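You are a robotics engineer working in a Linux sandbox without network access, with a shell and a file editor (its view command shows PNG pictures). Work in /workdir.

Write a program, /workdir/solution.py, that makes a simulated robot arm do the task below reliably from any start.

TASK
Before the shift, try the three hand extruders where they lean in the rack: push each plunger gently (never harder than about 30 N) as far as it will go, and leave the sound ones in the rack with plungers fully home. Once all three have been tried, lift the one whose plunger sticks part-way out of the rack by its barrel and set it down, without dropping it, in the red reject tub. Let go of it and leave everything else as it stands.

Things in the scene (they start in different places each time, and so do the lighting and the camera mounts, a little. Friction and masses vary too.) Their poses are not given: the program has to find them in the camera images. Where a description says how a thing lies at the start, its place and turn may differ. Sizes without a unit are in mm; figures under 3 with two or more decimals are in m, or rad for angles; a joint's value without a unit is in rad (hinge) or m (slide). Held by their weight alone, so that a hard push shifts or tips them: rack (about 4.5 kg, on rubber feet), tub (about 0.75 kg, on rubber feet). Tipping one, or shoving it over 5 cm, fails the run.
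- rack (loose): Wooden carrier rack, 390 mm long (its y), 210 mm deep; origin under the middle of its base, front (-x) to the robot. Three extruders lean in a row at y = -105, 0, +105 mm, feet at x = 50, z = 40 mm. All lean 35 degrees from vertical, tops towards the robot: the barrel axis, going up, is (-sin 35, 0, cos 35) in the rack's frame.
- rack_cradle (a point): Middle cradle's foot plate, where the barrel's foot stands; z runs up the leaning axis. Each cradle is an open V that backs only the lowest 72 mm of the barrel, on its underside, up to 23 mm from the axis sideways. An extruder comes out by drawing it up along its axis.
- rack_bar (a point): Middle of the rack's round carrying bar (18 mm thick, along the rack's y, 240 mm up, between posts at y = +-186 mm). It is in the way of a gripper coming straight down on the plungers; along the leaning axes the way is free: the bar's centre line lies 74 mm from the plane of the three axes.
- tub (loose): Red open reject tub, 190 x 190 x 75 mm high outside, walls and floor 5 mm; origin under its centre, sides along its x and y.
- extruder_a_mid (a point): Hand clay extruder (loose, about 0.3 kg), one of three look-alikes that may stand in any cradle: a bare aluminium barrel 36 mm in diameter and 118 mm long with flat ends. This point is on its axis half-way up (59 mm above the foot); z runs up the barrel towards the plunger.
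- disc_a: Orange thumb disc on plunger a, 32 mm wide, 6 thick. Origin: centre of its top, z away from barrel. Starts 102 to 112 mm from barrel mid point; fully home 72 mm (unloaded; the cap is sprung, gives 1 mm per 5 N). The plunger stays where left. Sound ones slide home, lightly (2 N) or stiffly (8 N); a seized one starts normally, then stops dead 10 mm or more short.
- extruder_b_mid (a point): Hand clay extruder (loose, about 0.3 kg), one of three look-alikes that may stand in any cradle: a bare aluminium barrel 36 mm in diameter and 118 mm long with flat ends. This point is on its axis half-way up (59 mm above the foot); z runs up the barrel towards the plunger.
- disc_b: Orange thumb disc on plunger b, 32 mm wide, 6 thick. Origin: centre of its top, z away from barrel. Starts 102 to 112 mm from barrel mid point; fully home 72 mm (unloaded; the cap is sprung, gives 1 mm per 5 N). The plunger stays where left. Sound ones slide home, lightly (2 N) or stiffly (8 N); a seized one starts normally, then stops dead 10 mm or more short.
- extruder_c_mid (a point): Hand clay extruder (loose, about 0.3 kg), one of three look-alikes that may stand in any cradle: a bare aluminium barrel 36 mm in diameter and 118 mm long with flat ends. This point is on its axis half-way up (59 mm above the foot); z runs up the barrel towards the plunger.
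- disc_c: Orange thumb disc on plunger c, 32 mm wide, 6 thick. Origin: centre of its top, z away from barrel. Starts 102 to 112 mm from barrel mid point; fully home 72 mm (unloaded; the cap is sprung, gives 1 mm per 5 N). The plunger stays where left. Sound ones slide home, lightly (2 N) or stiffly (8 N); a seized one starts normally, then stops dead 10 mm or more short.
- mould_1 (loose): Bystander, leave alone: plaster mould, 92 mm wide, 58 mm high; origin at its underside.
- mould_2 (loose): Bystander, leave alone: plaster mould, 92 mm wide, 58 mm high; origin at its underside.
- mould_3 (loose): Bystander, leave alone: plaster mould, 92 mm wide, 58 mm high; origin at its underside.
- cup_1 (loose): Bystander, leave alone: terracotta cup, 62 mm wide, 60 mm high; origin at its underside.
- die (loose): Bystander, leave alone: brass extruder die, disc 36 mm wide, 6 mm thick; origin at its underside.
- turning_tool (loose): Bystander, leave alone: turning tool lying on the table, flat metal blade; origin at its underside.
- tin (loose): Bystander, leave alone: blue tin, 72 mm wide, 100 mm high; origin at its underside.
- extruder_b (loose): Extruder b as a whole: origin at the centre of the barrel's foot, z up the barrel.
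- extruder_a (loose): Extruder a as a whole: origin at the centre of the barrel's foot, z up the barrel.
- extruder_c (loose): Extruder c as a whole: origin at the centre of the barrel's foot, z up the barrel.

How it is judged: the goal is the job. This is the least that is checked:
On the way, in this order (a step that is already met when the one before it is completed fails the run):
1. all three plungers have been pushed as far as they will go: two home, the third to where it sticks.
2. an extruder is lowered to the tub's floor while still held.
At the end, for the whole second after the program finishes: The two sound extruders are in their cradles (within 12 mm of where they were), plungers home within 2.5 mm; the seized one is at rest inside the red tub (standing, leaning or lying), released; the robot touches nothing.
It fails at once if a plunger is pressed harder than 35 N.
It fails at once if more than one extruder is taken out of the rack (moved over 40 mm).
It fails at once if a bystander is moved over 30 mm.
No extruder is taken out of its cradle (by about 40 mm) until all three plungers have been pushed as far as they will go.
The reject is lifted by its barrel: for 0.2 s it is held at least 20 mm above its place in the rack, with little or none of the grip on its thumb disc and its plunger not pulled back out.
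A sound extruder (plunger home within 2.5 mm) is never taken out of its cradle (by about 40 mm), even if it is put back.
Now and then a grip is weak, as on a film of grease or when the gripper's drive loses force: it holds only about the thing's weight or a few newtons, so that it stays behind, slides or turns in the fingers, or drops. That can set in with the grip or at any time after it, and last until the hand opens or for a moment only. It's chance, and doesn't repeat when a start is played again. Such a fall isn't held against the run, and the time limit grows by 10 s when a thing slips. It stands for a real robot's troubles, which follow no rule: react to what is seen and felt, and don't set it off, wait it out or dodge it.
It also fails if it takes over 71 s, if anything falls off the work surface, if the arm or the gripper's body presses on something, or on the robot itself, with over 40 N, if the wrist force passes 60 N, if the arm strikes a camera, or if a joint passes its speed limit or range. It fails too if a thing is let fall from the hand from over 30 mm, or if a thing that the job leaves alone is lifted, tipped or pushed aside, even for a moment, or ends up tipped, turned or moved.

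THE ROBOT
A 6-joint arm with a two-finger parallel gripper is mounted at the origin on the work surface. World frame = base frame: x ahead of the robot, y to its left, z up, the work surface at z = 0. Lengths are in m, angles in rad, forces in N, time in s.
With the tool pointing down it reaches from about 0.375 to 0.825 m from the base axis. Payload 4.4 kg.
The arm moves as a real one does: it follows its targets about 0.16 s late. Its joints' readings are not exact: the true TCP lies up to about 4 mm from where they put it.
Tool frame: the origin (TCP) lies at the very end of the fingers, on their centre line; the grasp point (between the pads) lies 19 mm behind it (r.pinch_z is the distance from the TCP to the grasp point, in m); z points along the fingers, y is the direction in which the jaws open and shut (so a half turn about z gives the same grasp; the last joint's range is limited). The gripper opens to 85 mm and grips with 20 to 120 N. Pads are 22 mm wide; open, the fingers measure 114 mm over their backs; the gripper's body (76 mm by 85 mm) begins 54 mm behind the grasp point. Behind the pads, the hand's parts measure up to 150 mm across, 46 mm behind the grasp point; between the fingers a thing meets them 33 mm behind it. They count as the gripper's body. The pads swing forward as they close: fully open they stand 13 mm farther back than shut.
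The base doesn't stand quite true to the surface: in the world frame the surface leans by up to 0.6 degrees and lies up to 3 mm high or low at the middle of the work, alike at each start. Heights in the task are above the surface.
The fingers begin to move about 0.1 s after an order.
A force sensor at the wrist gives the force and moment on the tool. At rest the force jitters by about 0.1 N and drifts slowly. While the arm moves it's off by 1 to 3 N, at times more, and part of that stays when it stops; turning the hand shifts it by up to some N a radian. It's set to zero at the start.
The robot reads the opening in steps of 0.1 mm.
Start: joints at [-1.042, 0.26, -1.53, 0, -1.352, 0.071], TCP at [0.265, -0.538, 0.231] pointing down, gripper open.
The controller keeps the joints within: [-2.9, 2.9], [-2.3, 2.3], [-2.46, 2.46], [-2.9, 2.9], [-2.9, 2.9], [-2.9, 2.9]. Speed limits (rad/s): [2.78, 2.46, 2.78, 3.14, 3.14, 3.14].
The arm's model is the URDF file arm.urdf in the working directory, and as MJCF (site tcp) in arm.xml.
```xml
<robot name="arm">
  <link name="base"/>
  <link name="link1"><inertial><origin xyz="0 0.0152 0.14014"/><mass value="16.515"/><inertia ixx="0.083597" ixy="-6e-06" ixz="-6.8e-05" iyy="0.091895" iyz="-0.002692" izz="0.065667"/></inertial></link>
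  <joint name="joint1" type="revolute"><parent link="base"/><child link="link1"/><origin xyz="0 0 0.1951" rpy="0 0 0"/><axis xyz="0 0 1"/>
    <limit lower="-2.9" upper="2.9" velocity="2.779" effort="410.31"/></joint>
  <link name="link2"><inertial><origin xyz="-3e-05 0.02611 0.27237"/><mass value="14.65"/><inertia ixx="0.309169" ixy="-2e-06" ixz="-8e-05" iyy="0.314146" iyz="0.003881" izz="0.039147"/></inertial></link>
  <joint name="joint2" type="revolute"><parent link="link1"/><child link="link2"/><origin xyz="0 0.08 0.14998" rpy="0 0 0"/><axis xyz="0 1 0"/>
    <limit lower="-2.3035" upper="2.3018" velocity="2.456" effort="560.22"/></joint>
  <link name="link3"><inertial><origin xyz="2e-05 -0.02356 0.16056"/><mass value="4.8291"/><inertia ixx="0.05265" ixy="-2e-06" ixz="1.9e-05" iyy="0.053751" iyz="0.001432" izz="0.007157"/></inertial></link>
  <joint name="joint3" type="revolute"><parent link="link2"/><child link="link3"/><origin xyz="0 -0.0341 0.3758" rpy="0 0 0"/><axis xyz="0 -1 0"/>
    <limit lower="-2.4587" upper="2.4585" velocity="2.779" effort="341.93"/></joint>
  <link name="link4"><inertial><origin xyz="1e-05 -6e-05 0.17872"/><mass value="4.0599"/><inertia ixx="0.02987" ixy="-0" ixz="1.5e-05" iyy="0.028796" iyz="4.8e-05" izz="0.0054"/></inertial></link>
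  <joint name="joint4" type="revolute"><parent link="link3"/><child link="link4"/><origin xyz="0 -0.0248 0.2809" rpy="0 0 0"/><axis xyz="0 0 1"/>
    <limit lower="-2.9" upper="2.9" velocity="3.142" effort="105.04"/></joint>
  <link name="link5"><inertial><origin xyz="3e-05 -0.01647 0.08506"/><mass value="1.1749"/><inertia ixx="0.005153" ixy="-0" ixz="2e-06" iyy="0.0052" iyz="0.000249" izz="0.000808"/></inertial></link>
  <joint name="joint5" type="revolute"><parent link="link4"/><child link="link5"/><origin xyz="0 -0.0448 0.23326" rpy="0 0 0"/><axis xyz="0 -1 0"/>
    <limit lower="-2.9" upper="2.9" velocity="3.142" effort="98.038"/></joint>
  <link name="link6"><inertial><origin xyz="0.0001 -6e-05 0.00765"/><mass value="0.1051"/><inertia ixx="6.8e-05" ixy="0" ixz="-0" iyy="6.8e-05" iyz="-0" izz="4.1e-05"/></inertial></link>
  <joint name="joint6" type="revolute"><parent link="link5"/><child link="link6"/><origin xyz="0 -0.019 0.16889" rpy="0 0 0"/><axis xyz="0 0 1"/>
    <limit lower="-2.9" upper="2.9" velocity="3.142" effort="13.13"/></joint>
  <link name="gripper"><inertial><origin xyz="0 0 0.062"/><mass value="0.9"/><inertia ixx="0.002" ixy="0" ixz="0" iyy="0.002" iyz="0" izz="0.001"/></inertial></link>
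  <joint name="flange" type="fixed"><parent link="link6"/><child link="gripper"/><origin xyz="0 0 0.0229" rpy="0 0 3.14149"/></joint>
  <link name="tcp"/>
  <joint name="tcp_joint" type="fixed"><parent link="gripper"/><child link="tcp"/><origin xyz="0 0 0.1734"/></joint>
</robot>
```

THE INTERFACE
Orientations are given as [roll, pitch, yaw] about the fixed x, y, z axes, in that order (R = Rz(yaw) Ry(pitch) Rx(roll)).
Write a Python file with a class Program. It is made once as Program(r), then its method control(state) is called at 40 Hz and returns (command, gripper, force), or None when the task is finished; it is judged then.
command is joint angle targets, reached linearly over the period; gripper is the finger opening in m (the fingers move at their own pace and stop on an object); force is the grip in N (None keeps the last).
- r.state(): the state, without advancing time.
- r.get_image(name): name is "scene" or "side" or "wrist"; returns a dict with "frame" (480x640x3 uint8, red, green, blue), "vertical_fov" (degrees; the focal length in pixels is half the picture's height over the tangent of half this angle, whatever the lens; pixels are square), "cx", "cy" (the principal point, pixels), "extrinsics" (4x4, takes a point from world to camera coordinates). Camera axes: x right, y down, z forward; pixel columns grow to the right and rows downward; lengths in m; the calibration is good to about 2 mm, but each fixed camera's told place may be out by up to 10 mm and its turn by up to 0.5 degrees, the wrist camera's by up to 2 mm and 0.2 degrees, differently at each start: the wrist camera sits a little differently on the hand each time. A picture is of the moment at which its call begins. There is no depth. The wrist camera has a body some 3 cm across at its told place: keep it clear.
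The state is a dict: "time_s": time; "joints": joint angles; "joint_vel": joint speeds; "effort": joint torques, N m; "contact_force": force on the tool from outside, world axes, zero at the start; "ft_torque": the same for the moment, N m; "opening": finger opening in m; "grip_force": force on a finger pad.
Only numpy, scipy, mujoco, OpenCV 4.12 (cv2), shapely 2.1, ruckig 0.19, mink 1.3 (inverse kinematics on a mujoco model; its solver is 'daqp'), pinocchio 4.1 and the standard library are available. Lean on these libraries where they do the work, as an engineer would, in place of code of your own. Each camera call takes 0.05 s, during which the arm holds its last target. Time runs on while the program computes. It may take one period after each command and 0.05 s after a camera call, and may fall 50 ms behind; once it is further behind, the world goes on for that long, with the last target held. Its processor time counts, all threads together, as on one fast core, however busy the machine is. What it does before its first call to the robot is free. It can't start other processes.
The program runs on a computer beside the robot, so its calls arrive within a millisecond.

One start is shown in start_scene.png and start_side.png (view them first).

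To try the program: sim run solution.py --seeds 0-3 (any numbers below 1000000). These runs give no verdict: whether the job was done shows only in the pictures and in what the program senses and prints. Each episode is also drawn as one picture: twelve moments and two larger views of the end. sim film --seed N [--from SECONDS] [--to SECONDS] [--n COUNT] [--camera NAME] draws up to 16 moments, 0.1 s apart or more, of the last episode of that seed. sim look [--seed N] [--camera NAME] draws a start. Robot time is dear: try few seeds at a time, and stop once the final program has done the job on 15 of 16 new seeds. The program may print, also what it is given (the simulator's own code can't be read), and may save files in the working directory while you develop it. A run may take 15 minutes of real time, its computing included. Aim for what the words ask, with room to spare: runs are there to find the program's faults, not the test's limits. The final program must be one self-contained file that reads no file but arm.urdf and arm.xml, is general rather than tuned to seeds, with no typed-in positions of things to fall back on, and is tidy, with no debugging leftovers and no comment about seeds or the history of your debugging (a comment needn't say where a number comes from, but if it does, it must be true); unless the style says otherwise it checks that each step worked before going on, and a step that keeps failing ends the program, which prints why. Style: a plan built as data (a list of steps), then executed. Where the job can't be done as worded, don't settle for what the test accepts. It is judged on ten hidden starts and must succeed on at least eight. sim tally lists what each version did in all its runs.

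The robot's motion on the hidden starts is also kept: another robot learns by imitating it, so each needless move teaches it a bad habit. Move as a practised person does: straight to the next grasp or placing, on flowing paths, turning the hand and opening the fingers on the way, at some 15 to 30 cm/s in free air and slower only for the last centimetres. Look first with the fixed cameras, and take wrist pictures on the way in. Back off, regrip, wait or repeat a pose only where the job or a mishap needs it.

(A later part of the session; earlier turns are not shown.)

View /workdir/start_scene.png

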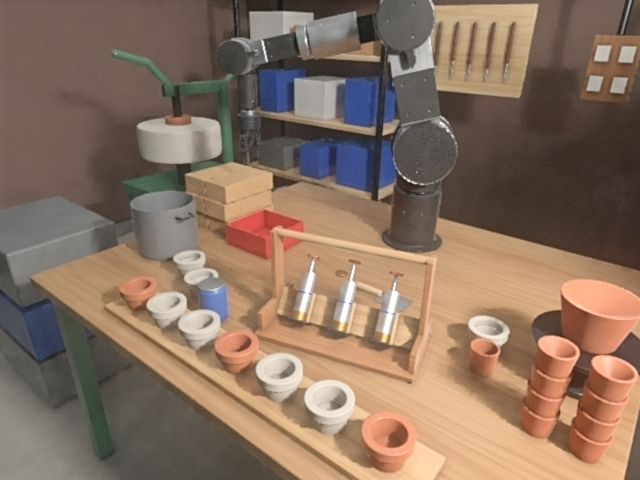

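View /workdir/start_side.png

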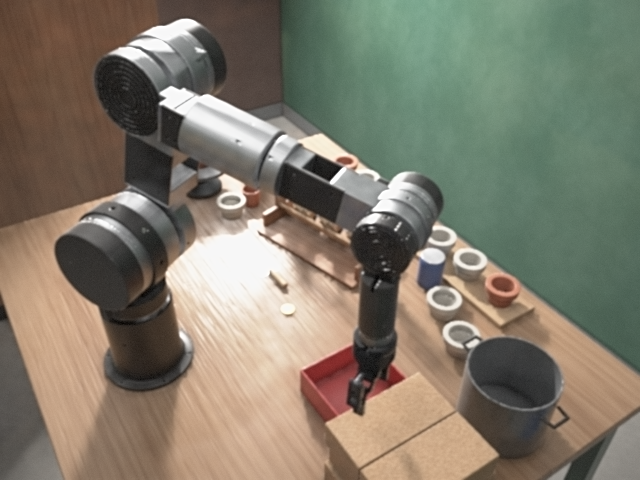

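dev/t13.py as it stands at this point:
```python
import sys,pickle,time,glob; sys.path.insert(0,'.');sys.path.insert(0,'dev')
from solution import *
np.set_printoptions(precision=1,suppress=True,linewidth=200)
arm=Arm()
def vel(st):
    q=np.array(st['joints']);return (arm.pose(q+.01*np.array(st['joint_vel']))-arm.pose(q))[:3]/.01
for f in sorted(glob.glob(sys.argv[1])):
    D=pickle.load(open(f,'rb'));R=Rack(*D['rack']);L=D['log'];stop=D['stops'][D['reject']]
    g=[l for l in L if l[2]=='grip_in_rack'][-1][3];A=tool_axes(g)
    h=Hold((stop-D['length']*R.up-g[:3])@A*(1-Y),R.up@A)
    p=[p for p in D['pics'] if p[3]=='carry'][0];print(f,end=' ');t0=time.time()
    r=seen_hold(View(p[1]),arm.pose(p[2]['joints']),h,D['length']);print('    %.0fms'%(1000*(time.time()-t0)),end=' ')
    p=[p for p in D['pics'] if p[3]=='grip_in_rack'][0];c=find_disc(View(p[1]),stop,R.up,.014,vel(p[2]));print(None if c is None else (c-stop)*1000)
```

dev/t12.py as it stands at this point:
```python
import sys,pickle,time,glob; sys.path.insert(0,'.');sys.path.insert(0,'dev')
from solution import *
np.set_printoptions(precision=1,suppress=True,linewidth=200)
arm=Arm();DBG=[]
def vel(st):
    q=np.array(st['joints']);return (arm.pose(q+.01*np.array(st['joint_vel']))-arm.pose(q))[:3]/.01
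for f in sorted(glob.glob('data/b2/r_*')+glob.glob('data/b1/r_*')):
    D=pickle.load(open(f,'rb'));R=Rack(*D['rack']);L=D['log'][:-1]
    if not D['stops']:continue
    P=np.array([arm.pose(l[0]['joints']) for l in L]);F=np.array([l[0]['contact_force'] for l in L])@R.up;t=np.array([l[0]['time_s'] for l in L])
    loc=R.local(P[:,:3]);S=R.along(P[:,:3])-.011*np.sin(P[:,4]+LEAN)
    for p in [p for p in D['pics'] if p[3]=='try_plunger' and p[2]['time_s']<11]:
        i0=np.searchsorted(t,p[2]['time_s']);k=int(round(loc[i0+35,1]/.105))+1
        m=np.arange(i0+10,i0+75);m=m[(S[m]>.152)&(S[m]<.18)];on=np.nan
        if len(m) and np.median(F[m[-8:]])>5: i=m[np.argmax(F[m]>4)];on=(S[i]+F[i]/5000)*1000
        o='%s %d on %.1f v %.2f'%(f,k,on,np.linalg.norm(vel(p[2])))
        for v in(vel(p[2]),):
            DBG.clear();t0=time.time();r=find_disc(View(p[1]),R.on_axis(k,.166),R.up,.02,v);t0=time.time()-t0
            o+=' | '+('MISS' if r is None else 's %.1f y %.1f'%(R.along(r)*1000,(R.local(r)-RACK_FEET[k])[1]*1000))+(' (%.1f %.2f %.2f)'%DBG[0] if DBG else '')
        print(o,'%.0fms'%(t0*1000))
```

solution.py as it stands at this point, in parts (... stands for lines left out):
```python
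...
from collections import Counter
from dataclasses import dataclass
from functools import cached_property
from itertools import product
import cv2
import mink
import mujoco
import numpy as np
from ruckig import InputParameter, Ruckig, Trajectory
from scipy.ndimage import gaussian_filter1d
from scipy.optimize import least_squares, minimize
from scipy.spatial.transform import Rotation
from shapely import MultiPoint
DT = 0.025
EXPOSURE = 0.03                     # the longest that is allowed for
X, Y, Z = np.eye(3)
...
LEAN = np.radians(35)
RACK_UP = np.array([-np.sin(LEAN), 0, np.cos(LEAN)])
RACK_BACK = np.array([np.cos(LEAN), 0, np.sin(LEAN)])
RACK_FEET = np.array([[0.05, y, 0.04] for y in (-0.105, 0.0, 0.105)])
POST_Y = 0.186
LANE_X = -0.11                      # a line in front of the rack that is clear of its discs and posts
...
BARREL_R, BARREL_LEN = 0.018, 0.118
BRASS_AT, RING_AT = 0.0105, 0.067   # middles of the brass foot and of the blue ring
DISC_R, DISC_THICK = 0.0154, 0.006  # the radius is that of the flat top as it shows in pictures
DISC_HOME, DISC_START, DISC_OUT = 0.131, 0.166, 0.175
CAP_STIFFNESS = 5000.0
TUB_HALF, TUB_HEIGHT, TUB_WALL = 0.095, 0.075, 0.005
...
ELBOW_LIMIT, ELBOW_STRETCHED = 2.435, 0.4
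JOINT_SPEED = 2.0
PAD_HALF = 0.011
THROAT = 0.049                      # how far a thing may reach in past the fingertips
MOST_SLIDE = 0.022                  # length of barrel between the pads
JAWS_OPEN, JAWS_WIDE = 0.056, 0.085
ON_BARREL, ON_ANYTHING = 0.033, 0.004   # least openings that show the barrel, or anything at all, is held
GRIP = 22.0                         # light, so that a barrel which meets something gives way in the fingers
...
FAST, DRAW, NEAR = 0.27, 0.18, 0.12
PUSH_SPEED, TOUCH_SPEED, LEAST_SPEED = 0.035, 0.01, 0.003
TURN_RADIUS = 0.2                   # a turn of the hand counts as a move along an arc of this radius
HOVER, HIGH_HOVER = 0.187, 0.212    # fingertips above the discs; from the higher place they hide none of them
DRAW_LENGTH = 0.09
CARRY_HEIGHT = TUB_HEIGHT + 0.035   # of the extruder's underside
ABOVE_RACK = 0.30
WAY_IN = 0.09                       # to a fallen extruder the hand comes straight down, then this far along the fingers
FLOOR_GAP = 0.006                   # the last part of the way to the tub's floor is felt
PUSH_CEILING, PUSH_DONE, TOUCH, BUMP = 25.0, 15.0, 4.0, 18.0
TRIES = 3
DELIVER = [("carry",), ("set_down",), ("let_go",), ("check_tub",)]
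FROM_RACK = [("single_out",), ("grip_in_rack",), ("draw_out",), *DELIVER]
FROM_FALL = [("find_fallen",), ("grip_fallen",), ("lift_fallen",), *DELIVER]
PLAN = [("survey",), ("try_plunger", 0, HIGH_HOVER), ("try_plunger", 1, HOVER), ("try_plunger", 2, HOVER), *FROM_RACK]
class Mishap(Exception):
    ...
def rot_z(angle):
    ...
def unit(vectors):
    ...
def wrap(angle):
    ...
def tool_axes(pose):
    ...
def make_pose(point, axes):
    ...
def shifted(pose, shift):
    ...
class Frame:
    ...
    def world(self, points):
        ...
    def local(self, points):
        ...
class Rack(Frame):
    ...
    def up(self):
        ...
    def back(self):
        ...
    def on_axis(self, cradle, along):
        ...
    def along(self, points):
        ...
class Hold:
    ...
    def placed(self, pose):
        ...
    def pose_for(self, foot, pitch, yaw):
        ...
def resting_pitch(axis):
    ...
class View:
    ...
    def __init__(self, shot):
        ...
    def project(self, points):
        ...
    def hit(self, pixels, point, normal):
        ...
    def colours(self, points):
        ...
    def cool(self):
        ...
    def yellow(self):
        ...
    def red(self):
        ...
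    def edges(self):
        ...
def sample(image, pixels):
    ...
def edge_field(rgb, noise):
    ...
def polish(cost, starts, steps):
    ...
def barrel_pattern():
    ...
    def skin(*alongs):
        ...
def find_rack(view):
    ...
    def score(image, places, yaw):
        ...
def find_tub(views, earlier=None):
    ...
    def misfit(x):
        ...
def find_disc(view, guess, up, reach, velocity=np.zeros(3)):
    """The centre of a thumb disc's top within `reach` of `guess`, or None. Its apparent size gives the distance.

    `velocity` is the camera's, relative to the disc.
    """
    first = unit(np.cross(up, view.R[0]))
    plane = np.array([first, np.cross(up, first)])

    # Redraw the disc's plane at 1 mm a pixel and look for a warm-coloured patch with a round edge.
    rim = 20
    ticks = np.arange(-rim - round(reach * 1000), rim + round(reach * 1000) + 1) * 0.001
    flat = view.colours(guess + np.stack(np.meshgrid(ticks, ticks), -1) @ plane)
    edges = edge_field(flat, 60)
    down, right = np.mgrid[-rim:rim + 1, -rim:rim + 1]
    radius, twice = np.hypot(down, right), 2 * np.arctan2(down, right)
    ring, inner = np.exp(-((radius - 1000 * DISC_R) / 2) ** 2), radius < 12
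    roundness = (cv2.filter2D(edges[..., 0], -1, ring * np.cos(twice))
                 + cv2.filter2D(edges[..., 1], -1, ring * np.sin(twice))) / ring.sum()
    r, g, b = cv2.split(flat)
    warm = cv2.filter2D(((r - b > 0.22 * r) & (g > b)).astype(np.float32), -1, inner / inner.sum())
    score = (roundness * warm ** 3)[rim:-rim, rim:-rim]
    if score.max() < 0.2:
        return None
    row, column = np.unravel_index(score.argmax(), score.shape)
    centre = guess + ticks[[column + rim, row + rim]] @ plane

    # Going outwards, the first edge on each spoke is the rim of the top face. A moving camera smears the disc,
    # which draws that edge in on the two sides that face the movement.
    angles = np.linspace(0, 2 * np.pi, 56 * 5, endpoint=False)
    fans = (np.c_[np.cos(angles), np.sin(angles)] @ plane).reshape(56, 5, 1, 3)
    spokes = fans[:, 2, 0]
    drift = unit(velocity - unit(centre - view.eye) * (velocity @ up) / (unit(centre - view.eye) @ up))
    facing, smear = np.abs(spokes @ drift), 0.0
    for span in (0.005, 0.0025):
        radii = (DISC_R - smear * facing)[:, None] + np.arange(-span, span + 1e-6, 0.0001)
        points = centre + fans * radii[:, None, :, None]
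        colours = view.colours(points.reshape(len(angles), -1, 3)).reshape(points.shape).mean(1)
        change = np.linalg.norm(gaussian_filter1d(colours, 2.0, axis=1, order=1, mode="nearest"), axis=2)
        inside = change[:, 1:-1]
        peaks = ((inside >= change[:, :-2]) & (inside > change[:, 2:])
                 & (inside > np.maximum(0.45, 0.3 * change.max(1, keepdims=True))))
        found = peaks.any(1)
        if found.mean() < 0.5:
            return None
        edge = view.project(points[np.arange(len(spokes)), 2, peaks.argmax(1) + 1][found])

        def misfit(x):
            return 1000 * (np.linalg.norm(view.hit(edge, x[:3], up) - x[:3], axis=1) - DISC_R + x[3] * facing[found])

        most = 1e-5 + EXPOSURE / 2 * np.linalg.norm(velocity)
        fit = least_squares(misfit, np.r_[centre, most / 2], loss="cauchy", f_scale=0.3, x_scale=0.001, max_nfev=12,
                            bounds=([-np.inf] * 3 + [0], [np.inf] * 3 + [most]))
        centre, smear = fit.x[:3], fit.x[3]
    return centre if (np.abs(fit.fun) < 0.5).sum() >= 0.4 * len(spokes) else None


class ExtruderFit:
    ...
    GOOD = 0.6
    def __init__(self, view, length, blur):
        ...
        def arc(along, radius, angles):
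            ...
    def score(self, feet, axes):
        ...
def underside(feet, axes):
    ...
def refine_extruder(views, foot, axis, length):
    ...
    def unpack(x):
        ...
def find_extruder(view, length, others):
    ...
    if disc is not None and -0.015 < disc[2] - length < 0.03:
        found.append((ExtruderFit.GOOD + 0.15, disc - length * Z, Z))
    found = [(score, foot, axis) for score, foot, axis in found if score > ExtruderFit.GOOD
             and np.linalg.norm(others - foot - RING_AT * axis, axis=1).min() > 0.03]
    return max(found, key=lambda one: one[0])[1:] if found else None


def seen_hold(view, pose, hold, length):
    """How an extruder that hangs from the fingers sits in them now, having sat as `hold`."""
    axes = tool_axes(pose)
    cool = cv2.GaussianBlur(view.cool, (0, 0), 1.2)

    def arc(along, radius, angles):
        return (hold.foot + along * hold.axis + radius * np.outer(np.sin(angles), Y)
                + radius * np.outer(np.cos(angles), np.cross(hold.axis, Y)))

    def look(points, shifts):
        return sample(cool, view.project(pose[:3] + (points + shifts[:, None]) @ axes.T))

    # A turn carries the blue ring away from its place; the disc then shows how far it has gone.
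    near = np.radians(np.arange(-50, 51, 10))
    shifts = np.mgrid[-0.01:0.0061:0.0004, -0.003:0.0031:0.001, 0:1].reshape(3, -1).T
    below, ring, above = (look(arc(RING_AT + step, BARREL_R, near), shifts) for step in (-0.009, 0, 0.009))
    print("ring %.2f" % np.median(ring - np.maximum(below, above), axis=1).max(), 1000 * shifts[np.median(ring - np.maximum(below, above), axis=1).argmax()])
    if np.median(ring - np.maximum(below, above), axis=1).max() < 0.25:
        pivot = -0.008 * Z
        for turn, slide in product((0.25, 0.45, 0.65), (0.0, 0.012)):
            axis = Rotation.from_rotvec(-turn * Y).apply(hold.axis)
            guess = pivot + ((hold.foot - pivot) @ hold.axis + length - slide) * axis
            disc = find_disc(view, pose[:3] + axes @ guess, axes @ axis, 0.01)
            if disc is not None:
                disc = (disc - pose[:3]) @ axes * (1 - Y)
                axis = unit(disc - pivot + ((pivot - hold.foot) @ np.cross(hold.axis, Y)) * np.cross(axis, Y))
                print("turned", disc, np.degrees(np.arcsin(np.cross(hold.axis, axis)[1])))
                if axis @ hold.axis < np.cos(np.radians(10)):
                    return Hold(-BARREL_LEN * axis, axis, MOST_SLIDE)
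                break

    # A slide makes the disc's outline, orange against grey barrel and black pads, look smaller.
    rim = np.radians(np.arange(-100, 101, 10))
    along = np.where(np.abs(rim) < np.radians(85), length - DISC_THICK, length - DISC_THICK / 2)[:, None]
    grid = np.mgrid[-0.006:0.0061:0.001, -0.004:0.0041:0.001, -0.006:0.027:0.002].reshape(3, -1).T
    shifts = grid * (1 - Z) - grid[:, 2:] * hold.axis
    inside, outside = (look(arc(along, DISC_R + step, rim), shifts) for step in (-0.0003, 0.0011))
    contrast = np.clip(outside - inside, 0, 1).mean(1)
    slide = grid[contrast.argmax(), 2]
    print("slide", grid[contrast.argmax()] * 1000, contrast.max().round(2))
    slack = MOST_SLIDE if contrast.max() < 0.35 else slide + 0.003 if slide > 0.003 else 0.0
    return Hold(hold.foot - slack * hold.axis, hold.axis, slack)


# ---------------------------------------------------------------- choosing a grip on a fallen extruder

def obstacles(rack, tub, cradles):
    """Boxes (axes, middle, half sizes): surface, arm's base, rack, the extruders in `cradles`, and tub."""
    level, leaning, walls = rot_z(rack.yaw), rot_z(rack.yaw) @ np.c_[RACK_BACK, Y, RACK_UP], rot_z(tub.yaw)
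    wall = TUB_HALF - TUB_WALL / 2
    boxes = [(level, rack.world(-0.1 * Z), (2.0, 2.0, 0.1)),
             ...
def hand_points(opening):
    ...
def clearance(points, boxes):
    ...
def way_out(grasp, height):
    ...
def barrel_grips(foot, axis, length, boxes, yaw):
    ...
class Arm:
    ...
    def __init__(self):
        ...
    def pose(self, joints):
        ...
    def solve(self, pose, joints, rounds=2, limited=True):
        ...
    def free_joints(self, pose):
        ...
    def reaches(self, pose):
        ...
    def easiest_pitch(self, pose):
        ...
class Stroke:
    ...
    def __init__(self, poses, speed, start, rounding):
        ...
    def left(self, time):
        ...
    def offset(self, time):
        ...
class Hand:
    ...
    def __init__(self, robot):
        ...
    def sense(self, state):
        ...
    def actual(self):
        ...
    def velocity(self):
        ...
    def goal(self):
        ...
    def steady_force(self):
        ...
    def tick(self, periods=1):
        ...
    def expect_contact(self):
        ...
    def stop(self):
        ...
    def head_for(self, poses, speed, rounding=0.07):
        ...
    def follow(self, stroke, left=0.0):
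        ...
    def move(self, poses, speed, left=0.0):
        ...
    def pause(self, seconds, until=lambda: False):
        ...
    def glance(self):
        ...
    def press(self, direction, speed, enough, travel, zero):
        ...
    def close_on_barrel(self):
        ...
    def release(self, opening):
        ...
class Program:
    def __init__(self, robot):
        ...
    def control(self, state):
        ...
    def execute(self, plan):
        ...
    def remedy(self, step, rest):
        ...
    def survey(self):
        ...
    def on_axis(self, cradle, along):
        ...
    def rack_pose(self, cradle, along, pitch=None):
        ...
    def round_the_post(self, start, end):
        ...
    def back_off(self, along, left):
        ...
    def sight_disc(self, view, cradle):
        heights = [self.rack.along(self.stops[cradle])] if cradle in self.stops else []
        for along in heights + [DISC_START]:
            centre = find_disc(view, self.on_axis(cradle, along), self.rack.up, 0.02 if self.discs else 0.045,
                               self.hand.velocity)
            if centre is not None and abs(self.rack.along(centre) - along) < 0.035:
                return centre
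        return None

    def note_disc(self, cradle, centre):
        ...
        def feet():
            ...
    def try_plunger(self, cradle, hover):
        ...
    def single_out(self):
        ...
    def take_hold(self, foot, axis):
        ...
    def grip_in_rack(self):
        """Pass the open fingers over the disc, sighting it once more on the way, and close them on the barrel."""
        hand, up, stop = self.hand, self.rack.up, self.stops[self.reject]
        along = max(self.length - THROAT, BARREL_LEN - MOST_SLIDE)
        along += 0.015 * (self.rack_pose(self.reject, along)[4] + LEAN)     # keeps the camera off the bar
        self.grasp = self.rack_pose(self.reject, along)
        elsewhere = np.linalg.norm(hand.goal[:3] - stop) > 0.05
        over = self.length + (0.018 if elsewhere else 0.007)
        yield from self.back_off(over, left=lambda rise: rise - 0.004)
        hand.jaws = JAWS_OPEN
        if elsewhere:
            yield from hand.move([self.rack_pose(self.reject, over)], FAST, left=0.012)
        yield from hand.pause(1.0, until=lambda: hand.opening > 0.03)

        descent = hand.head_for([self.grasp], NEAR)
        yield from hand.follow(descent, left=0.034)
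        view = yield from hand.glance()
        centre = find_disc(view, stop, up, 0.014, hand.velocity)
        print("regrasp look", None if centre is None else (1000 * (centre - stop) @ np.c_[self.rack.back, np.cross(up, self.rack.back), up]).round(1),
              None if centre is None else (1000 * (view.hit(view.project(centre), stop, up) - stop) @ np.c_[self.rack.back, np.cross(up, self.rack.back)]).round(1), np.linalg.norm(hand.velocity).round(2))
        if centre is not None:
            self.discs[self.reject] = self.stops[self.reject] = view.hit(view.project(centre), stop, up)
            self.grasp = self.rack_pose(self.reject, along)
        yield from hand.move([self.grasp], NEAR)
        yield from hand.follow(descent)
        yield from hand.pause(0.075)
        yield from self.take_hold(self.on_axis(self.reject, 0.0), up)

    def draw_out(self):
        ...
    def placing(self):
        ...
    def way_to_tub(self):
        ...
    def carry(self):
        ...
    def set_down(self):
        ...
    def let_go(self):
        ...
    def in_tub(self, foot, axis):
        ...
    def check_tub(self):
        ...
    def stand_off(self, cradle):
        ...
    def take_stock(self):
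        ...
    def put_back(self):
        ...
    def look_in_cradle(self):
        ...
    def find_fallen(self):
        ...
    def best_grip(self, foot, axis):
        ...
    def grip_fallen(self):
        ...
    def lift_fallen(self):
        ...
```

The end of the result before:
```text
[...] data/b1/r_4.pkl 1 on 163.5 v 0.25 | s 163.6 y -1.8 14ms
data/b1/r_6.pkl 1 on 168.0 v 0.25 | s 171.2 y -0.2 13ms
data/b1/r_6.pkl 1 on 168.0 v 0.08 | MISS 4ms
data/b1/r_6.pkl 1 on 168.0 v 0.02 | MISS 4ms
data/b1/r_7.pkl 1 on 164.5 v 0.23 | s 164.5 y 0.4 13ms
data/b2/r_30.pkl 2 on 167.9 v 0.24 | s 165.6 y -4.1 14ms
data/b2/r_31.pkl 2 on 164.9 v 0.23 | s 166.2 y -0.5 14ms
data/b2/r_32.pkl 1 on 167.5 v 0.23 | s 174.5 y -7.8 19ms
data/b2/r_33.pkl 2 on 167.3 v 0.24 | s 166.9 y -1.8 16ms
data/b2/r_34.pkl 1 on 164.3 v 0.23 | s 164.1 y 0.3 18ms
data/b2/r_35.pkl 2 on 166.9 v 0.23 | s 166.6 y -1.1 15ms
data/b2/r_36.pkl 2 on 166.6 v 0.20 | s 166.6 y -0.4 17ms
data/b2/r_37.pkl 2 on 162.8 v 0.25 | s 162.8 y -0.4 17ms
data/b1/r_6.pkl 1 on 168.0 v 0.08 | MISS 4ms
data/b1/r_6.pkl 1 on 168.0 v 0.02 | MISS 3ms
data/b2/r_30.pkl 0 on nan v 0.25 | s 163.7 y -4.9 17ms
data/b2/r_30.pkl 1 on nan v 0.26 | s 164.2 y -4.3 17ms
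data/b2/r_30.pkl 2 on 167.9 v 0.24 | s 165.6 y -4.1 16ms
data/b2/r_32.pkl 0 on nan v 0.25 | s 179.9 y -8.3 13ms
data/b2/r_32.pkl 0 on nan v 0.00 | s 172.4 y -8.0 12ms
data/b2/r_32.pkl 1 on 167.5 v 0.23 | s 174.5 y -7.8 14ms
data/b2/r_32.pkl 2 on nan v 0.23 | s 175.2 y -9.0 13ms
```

```bash
cd /workdir; cat > dev/t14.py <<'E'
import sys,pickle,time,glob; sys.path.insert(0,'.');sys.path.insert(0,'dev')
from solution import *
arm=Arm();ims=[]
for s,st in((49,'carry'),(50,'carry'),(47,'carry'),(41,'carry'),(50,'grip_in_rack'),(49,'grip_in_rack')):
    D=pickle.load(open('data/b3/r_%d.pkl'%s,'rb'));R=Rack(*D['rack']);L=D['log'];stop=D['stops'][D['reject']]
    g=[l for l in L if l[2]=='grip_in_rack'][-1][3];A=tool_axes(g)
    h=Hold((stop-D['length']*R.up-g[:3])@A*(1-Y),R.up@A)
    p=[p for p in D['pics'] if p[3]==st][0];v=View(p[1])
    foot,ax=h.placed(arm.pose(p[2]['joints'])) if st=='carry' else (stop-D['length']*R.up,R.up)
    im=cv2.resize(p[1]['frame'],None,fx=2.5,fy=2.5,interpolation=cv2.INTER_CUBIC)
    B=np.linalg.svd(ax[None])[2][1:];a=np.linspace(0,6.3,50);c=np.c_[np.cos(a),np.sin(a)]@B
    for s_,r in((0,.018),(.067,.018),(.118,.018),(D['length'],.0158),(D['length']-.006,.0158)):
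        for u in v.project(foot+s_*ax+r*c): cv2.circle(im,tuple(np.int32((u+.5)*2.5)),1,(0,255,0),-1)
    ims.append(im[420:1200,520:1140]);print(s,np.degrees(g[4]+LEAN),h)
cv2.imwrite('pics/z.png',np.vstack([np.hstack(ims[:3]),np.hstack(ims[3:])])[...,::-1])
E
python dev/t14.py
```

View /workdir/pics/z.png

```text
49 0.0 Hold(foot=array([-1.34346325e-17, -0.00000000e+00,  9.60000000e-02]), axis=array([-2.86500117e-17,  1.02491087e-16, -1.00000000e+00]), slack=0.0)
50 4.432922796832971 Hold(foot=array([ 0.00982306, -0.        ,  0.09668029]), axis=array([-7.72919331e-02,  1.16478428e-16, -9.97008504e-01]), slack=0.0)
47 0.0 Hold(foot=array([ 2.71358938e-17, -0.00000000e+00,  9.60000000e-02]), axis=array([ 1.02450447e-16,  1.31269689e-16, -1.00000000e+00]), slack=0.0)
41 3.2899180153033334 Hold(foot=array([0.00727846, 0.        , 0.09660269]), axis=array([-5.73883540e-02,  1.53859448e-16, -9.98351930e-01]), slack=0.0)
50 4.432922796832971 Hold(foot=array([ 0.00982306, -0.        ,  0.09668029]), axis=array([-7.72919331e-02,  1.16478428e-16, -9.97008504e-01]), slack=0.0)
49 0.0 Hold(foot=array([-1.34346325e-17, -0.00000000e+00,  9.60000000e-02]), axis=array([-2.86500117e-17,  1.02491087e-16, -1.00000000e+00]), slack=0.0)
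```

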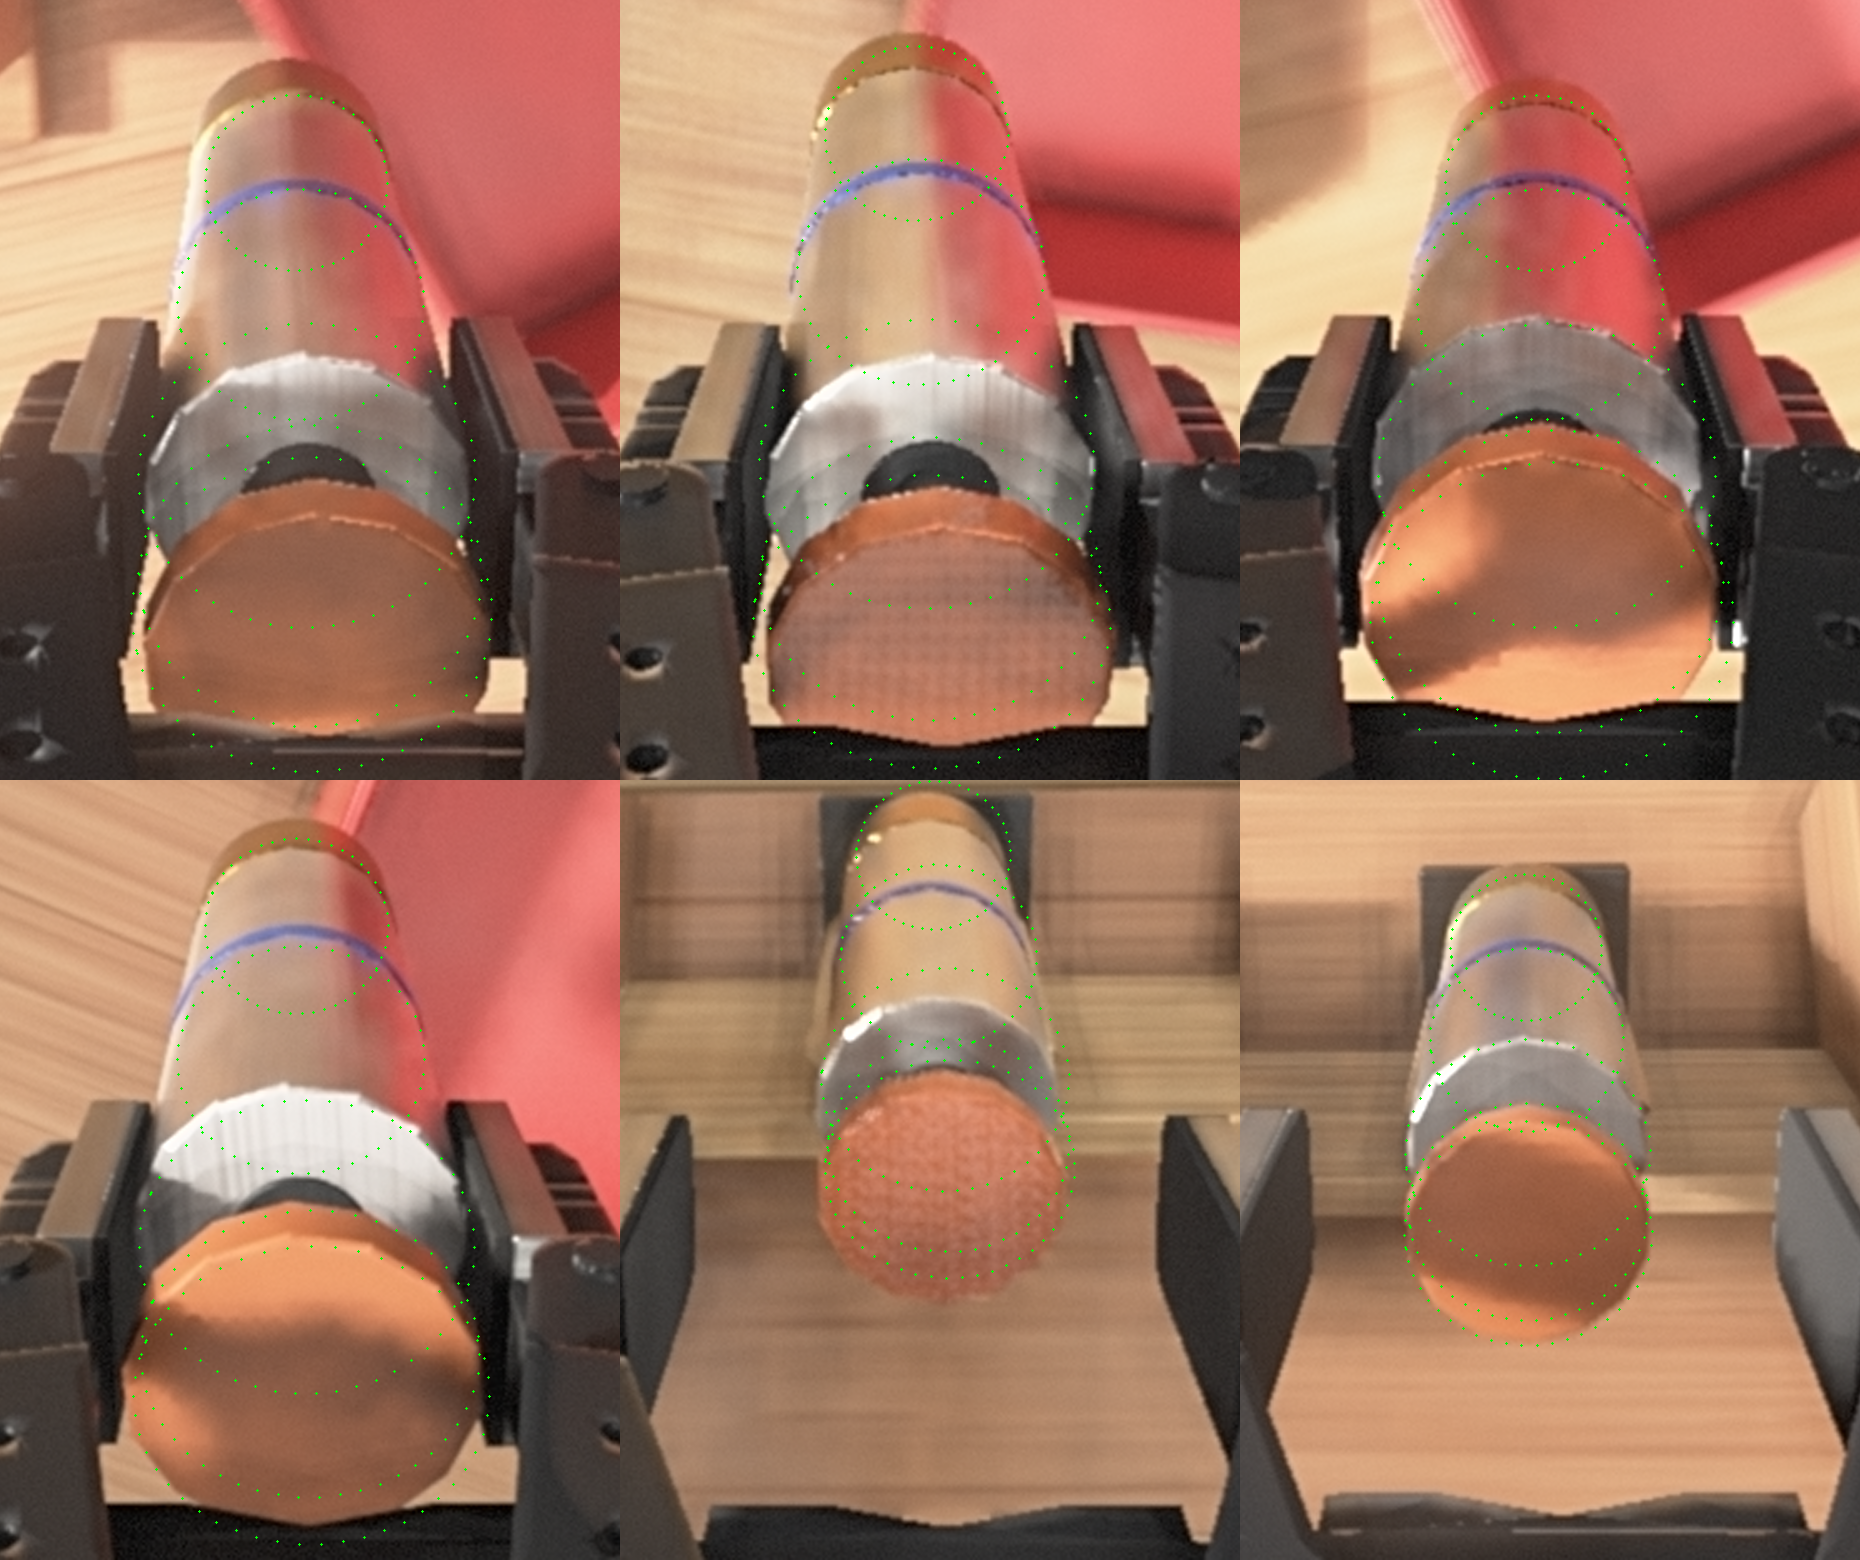

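```bash
cd /workdir; python - <<'E'
s=open('solution.py').read()
def rep(a,b):
    global s
    assert s.count(a)==1,a
    s=s.replace(a,b)
rep("gaussian_filter1d(colours, 2.0,","gaussian_filter1d(colours, 3.5,")
rep("np.maximum(0.45, 0.3 * change","np.maximum(0.35, 0.3 * change")
rep("    return centre if (np.abs(fit.fun) < 0.5).sum() >= 0.4 * len(spokes) else None","""    round_enough = (np.abs(fit.fun) < 0.5).sum() >= 0.4 * len(spokes)
    return centre if round_enough and abs((centre - guess) @ up) < 0.18 * (view.eye - guess) @ up else None""")
rep("if centre is not None and abs(self.rack.along(centre) - along) < 0.035:","if centre is not None:")
rep("        if centre is not None:\n            self.discs[self.reject]","        if centre is not None and abs((centre - stop) @ up) < 0.012:\n            self.discs[self.reject]")
a=s.index("def seen_hold");b=s.index("# ---------------------------------------------------------------- choosing a grip")
s=s[:a]+'''def seen_hold(view, pose, hold, length):
    """How an extruder that hangs from the fingers sits in them now, having sat as `hold`."""
    axes, pivot = tool_axes(pose), -MOST_SLIDE / 2 * Z
    cool = cv2.GaussianBlur(view.cool, (0, 0), 1.2)
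    shifts = np.mgrid[-0.014:0.0161:0.0004, -0.004:0.0041:0.001, 0:1].reshape(3, -1).T

    def arc(along, radius):
        angles = np.radians(np.arange(-50, 51, 10))
        return (hold.foot + along * hold.axis + radius * np.outer(np.sin(angles), Y)
                + radius * np.outer(np.cos(angles), np.cross(hold.axis, Y)))

    def look(along, radius):
        return sample(cool, view.project(pose[:3] + (arc(along, radius) + shifts[:, None]) @ axes.T))

    def shift_rates(along, radius):
        """How far an arc seems to shift along tool x for a unit of slide and of turn."""
        point = arc(along, radius).mean(0)
        ray = point - (view.eye - pose[:3]) @ axes
        return np.array([-hold.axis, np.cross(Y, point - pivot)]) @ [1, 0, -ray[0] / ray[2]]

    # The blue ring lies beyond the pads and the disc's lower rim behind them: their shifts give slide and turn.
    rim = length - DISC_THICK
    ring = look(RING_AT, BARREL_R) - np.maximum(look(RING_AT - 0.009, BARREL_R), look(RING_AT + 0.009, BARREL_R))
    disc = np.minimum(look(rim, DISC_R + 0.0012), 1) - look(rim, DISC_R - 0.0003)
    ring, disc = np.median(ring, axis=1), np.median(disc, axis=1)
    slide, turn = MOST_SLIDE, 0.0
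    if ring.max() > 0.25 and disc.max() > 0.35:
        slide, turn = np.linalg.solve([shift_rates(RING_AT, BARREL_R), shift_rates(rim, DISC_R)],
                                      shifts[[ring.argmax(), disc.argmax()], 0])
    else:
        # Turned far, it hides its ring and shows the camera the face of its disc.
        for tried, lower in product((-0.25, -0.45, -0.65), (0.0, 0.012)):
            turning, lever = Rotation.from_rotvec(tried * Y), hold.foot + (length - lower) * hold.axis - pivot
            top = find_disc(view, pose[:3] + axes @ (pivot + turning.apply(lever)), axes @ turning.apply(hold.axis), 0.01)
            if top is not None:
                turn = np.arcsin(np.cross(unit(lever), unit(((top - pose[:3]) @ axes - pivot) * (1 - Y)))[1])
                break
    print("inhand ring %.2f disc %.2f slide %.1f turn %.1f" % (ring.max(), disc.max(), slide * 1000, np.degrees(turn)))
    slack = min(slide + 0.003, MOST_SLIDE) if slide > 0.005 else 0.0
    turning = Rotation.from_rotvec(turn * Y * (abs(turn) > np.radians(9)))
    return Hold(pivot + turning.apply(hold.foot - slack * hold.axis - pivot), turning.apply(hold.axis), slack)


'''+s[b:]
open('solution.py','w').write(s)
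E
python dev/t13.py 'data/b3/r_*' | paste - - ;  python dev/t12.py | grep -E -v "on nan.*\| s 1[67]"
```

```text
data/b3/r_40.pkl inhand ring 0.52 disc 0.94 slide 3.4 turn 0.9	    13ms [ 0.  0. -0.]
data/b3/r_41.pkl inhand ring 0.70 disc 0.91 slide 3.5 turn 2.0	    7ms [-0.3 -0.1  2.7]
data/b3/r_42.pkl inhand ring 0.64 disc 0.61 slide 5.9 turn 1.7	    6ms [ 0.  -0.1  0.1]
data/b3/r_43.pkl inhand ring 0.76 disc 0.91 slide 1.3 turn 1.3	    7ms [-0.1 -0.1  2.2]
data/b3/r_44.pkl inhand ring 0.55 disc 0.91 slide 3.4 turn 0.9	    7ms [-0.4  0.1  7.6]
data/b3/r_45.pkl inhand ring 0.38 disc 0.89 slide 4.9 turn 1.5	    7ms [ 0.   0.1 -0.2]
data/b3/r_46.pkl inhand ring 0.67 disc 0.57 slide 1.3 turn 1.2	    7ms [-0.2 -0.   2.2]
data/b3/r_47.pkl inhand ring 0.60 disc 0.96 slide 2.5 turn 1.4	    7ms [ 0.5 -0.4 -3.7]
data/b3/r_48.pkl inhand ring 0.44 disc 0.92 slide 2.0 turn 0.4	    7ms [ 0.1  0.  -0.1]
data/b3/r_49.pkl inhand ring 0.49 disc 0.84 slide -6.2 turn 3.7	    6ms [-0.3  0.   3.1]
data/b3/r_50.pkl inhand ring 0.87 disc 1.03 slide -7.5 turn 1.0	    7ms [  2.3   1.5 -17.4]
data/b3/r_51.pkl inhand ring 0.64 disc 0.92 slide -2.0 turn -0.4	    7ms [ 0.3 -0.1 -2.4]
data/b1/r_13.pkl 0 on 169.7 v 0.28 | s 172.9 y -1.2 18ms
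data/b1/r_14.pkl 0 on 163.3 v 0.28 | s 164.8 y 0.3 15ms
data/b1/r_2.pkl 0 on 161.8 v 0.26 | s 165.9 y -0.6 18ms
data/b1/r_21.pkl 2 on 167.0 v 0.21 | s 172.6 y -3.4 19ms
data/b1/r_3.pkl 2 on 167.8 v 0.25 | s 171.0 y -1.6 16ms
data/b1/r_4.pkl 1 on 163.5 v 0.25 | s 163.6 y -1.7 17ms
data/b1/r_6.pkl 1 on 168.0 v 0.25 | s 171.0 y -0.1 15ms
data/b1/r_6.pkl 1 on 168.0 v 0.08 | MISS 4ms
data/b1/r_6.pkl 1 on 168.0 v 0.02 | MISS 4ms
data/b1/r_7.pkl 1 on 164.5 v 0.23 | s 165.0 y 0.2 14ms
data/b2/r_30.pkl 2 on 167.9 v 0.24 | s 165.6 y -4.0 14ms
data/b2/r_31.pkl 2 on 164.9 v 0.23 | s 166.4 y -0.6 15ms
data/b2/r_32.pkl 0 on nan v 0.25 | s 180.2 y -8.4 15ms
data/b2/r_32.pkl 1 on 167.5 v 0.23 | s 175.7 y -8.4 16ms
data/b2/r_33.pkl 2 on 167.3 v 0.24 | s 166.9 y -1.4 16ms
data/b2/r_34.pkl 1 on 164.3 v 0.23 | s 164.1 y 0.4 15ms
data/b2/r_35.pkl 2 on 166.9 v 0.23 | s 166.4 y -1.0 16ms
data/b2/r_36.pkl 2 on 166.6 v 0.20 | s 167.5 y -0.8 15ms
data/b2/r_37.pkl 2 on 162.8 v 0.25 | s 162.5 y -0.2 16ms
```

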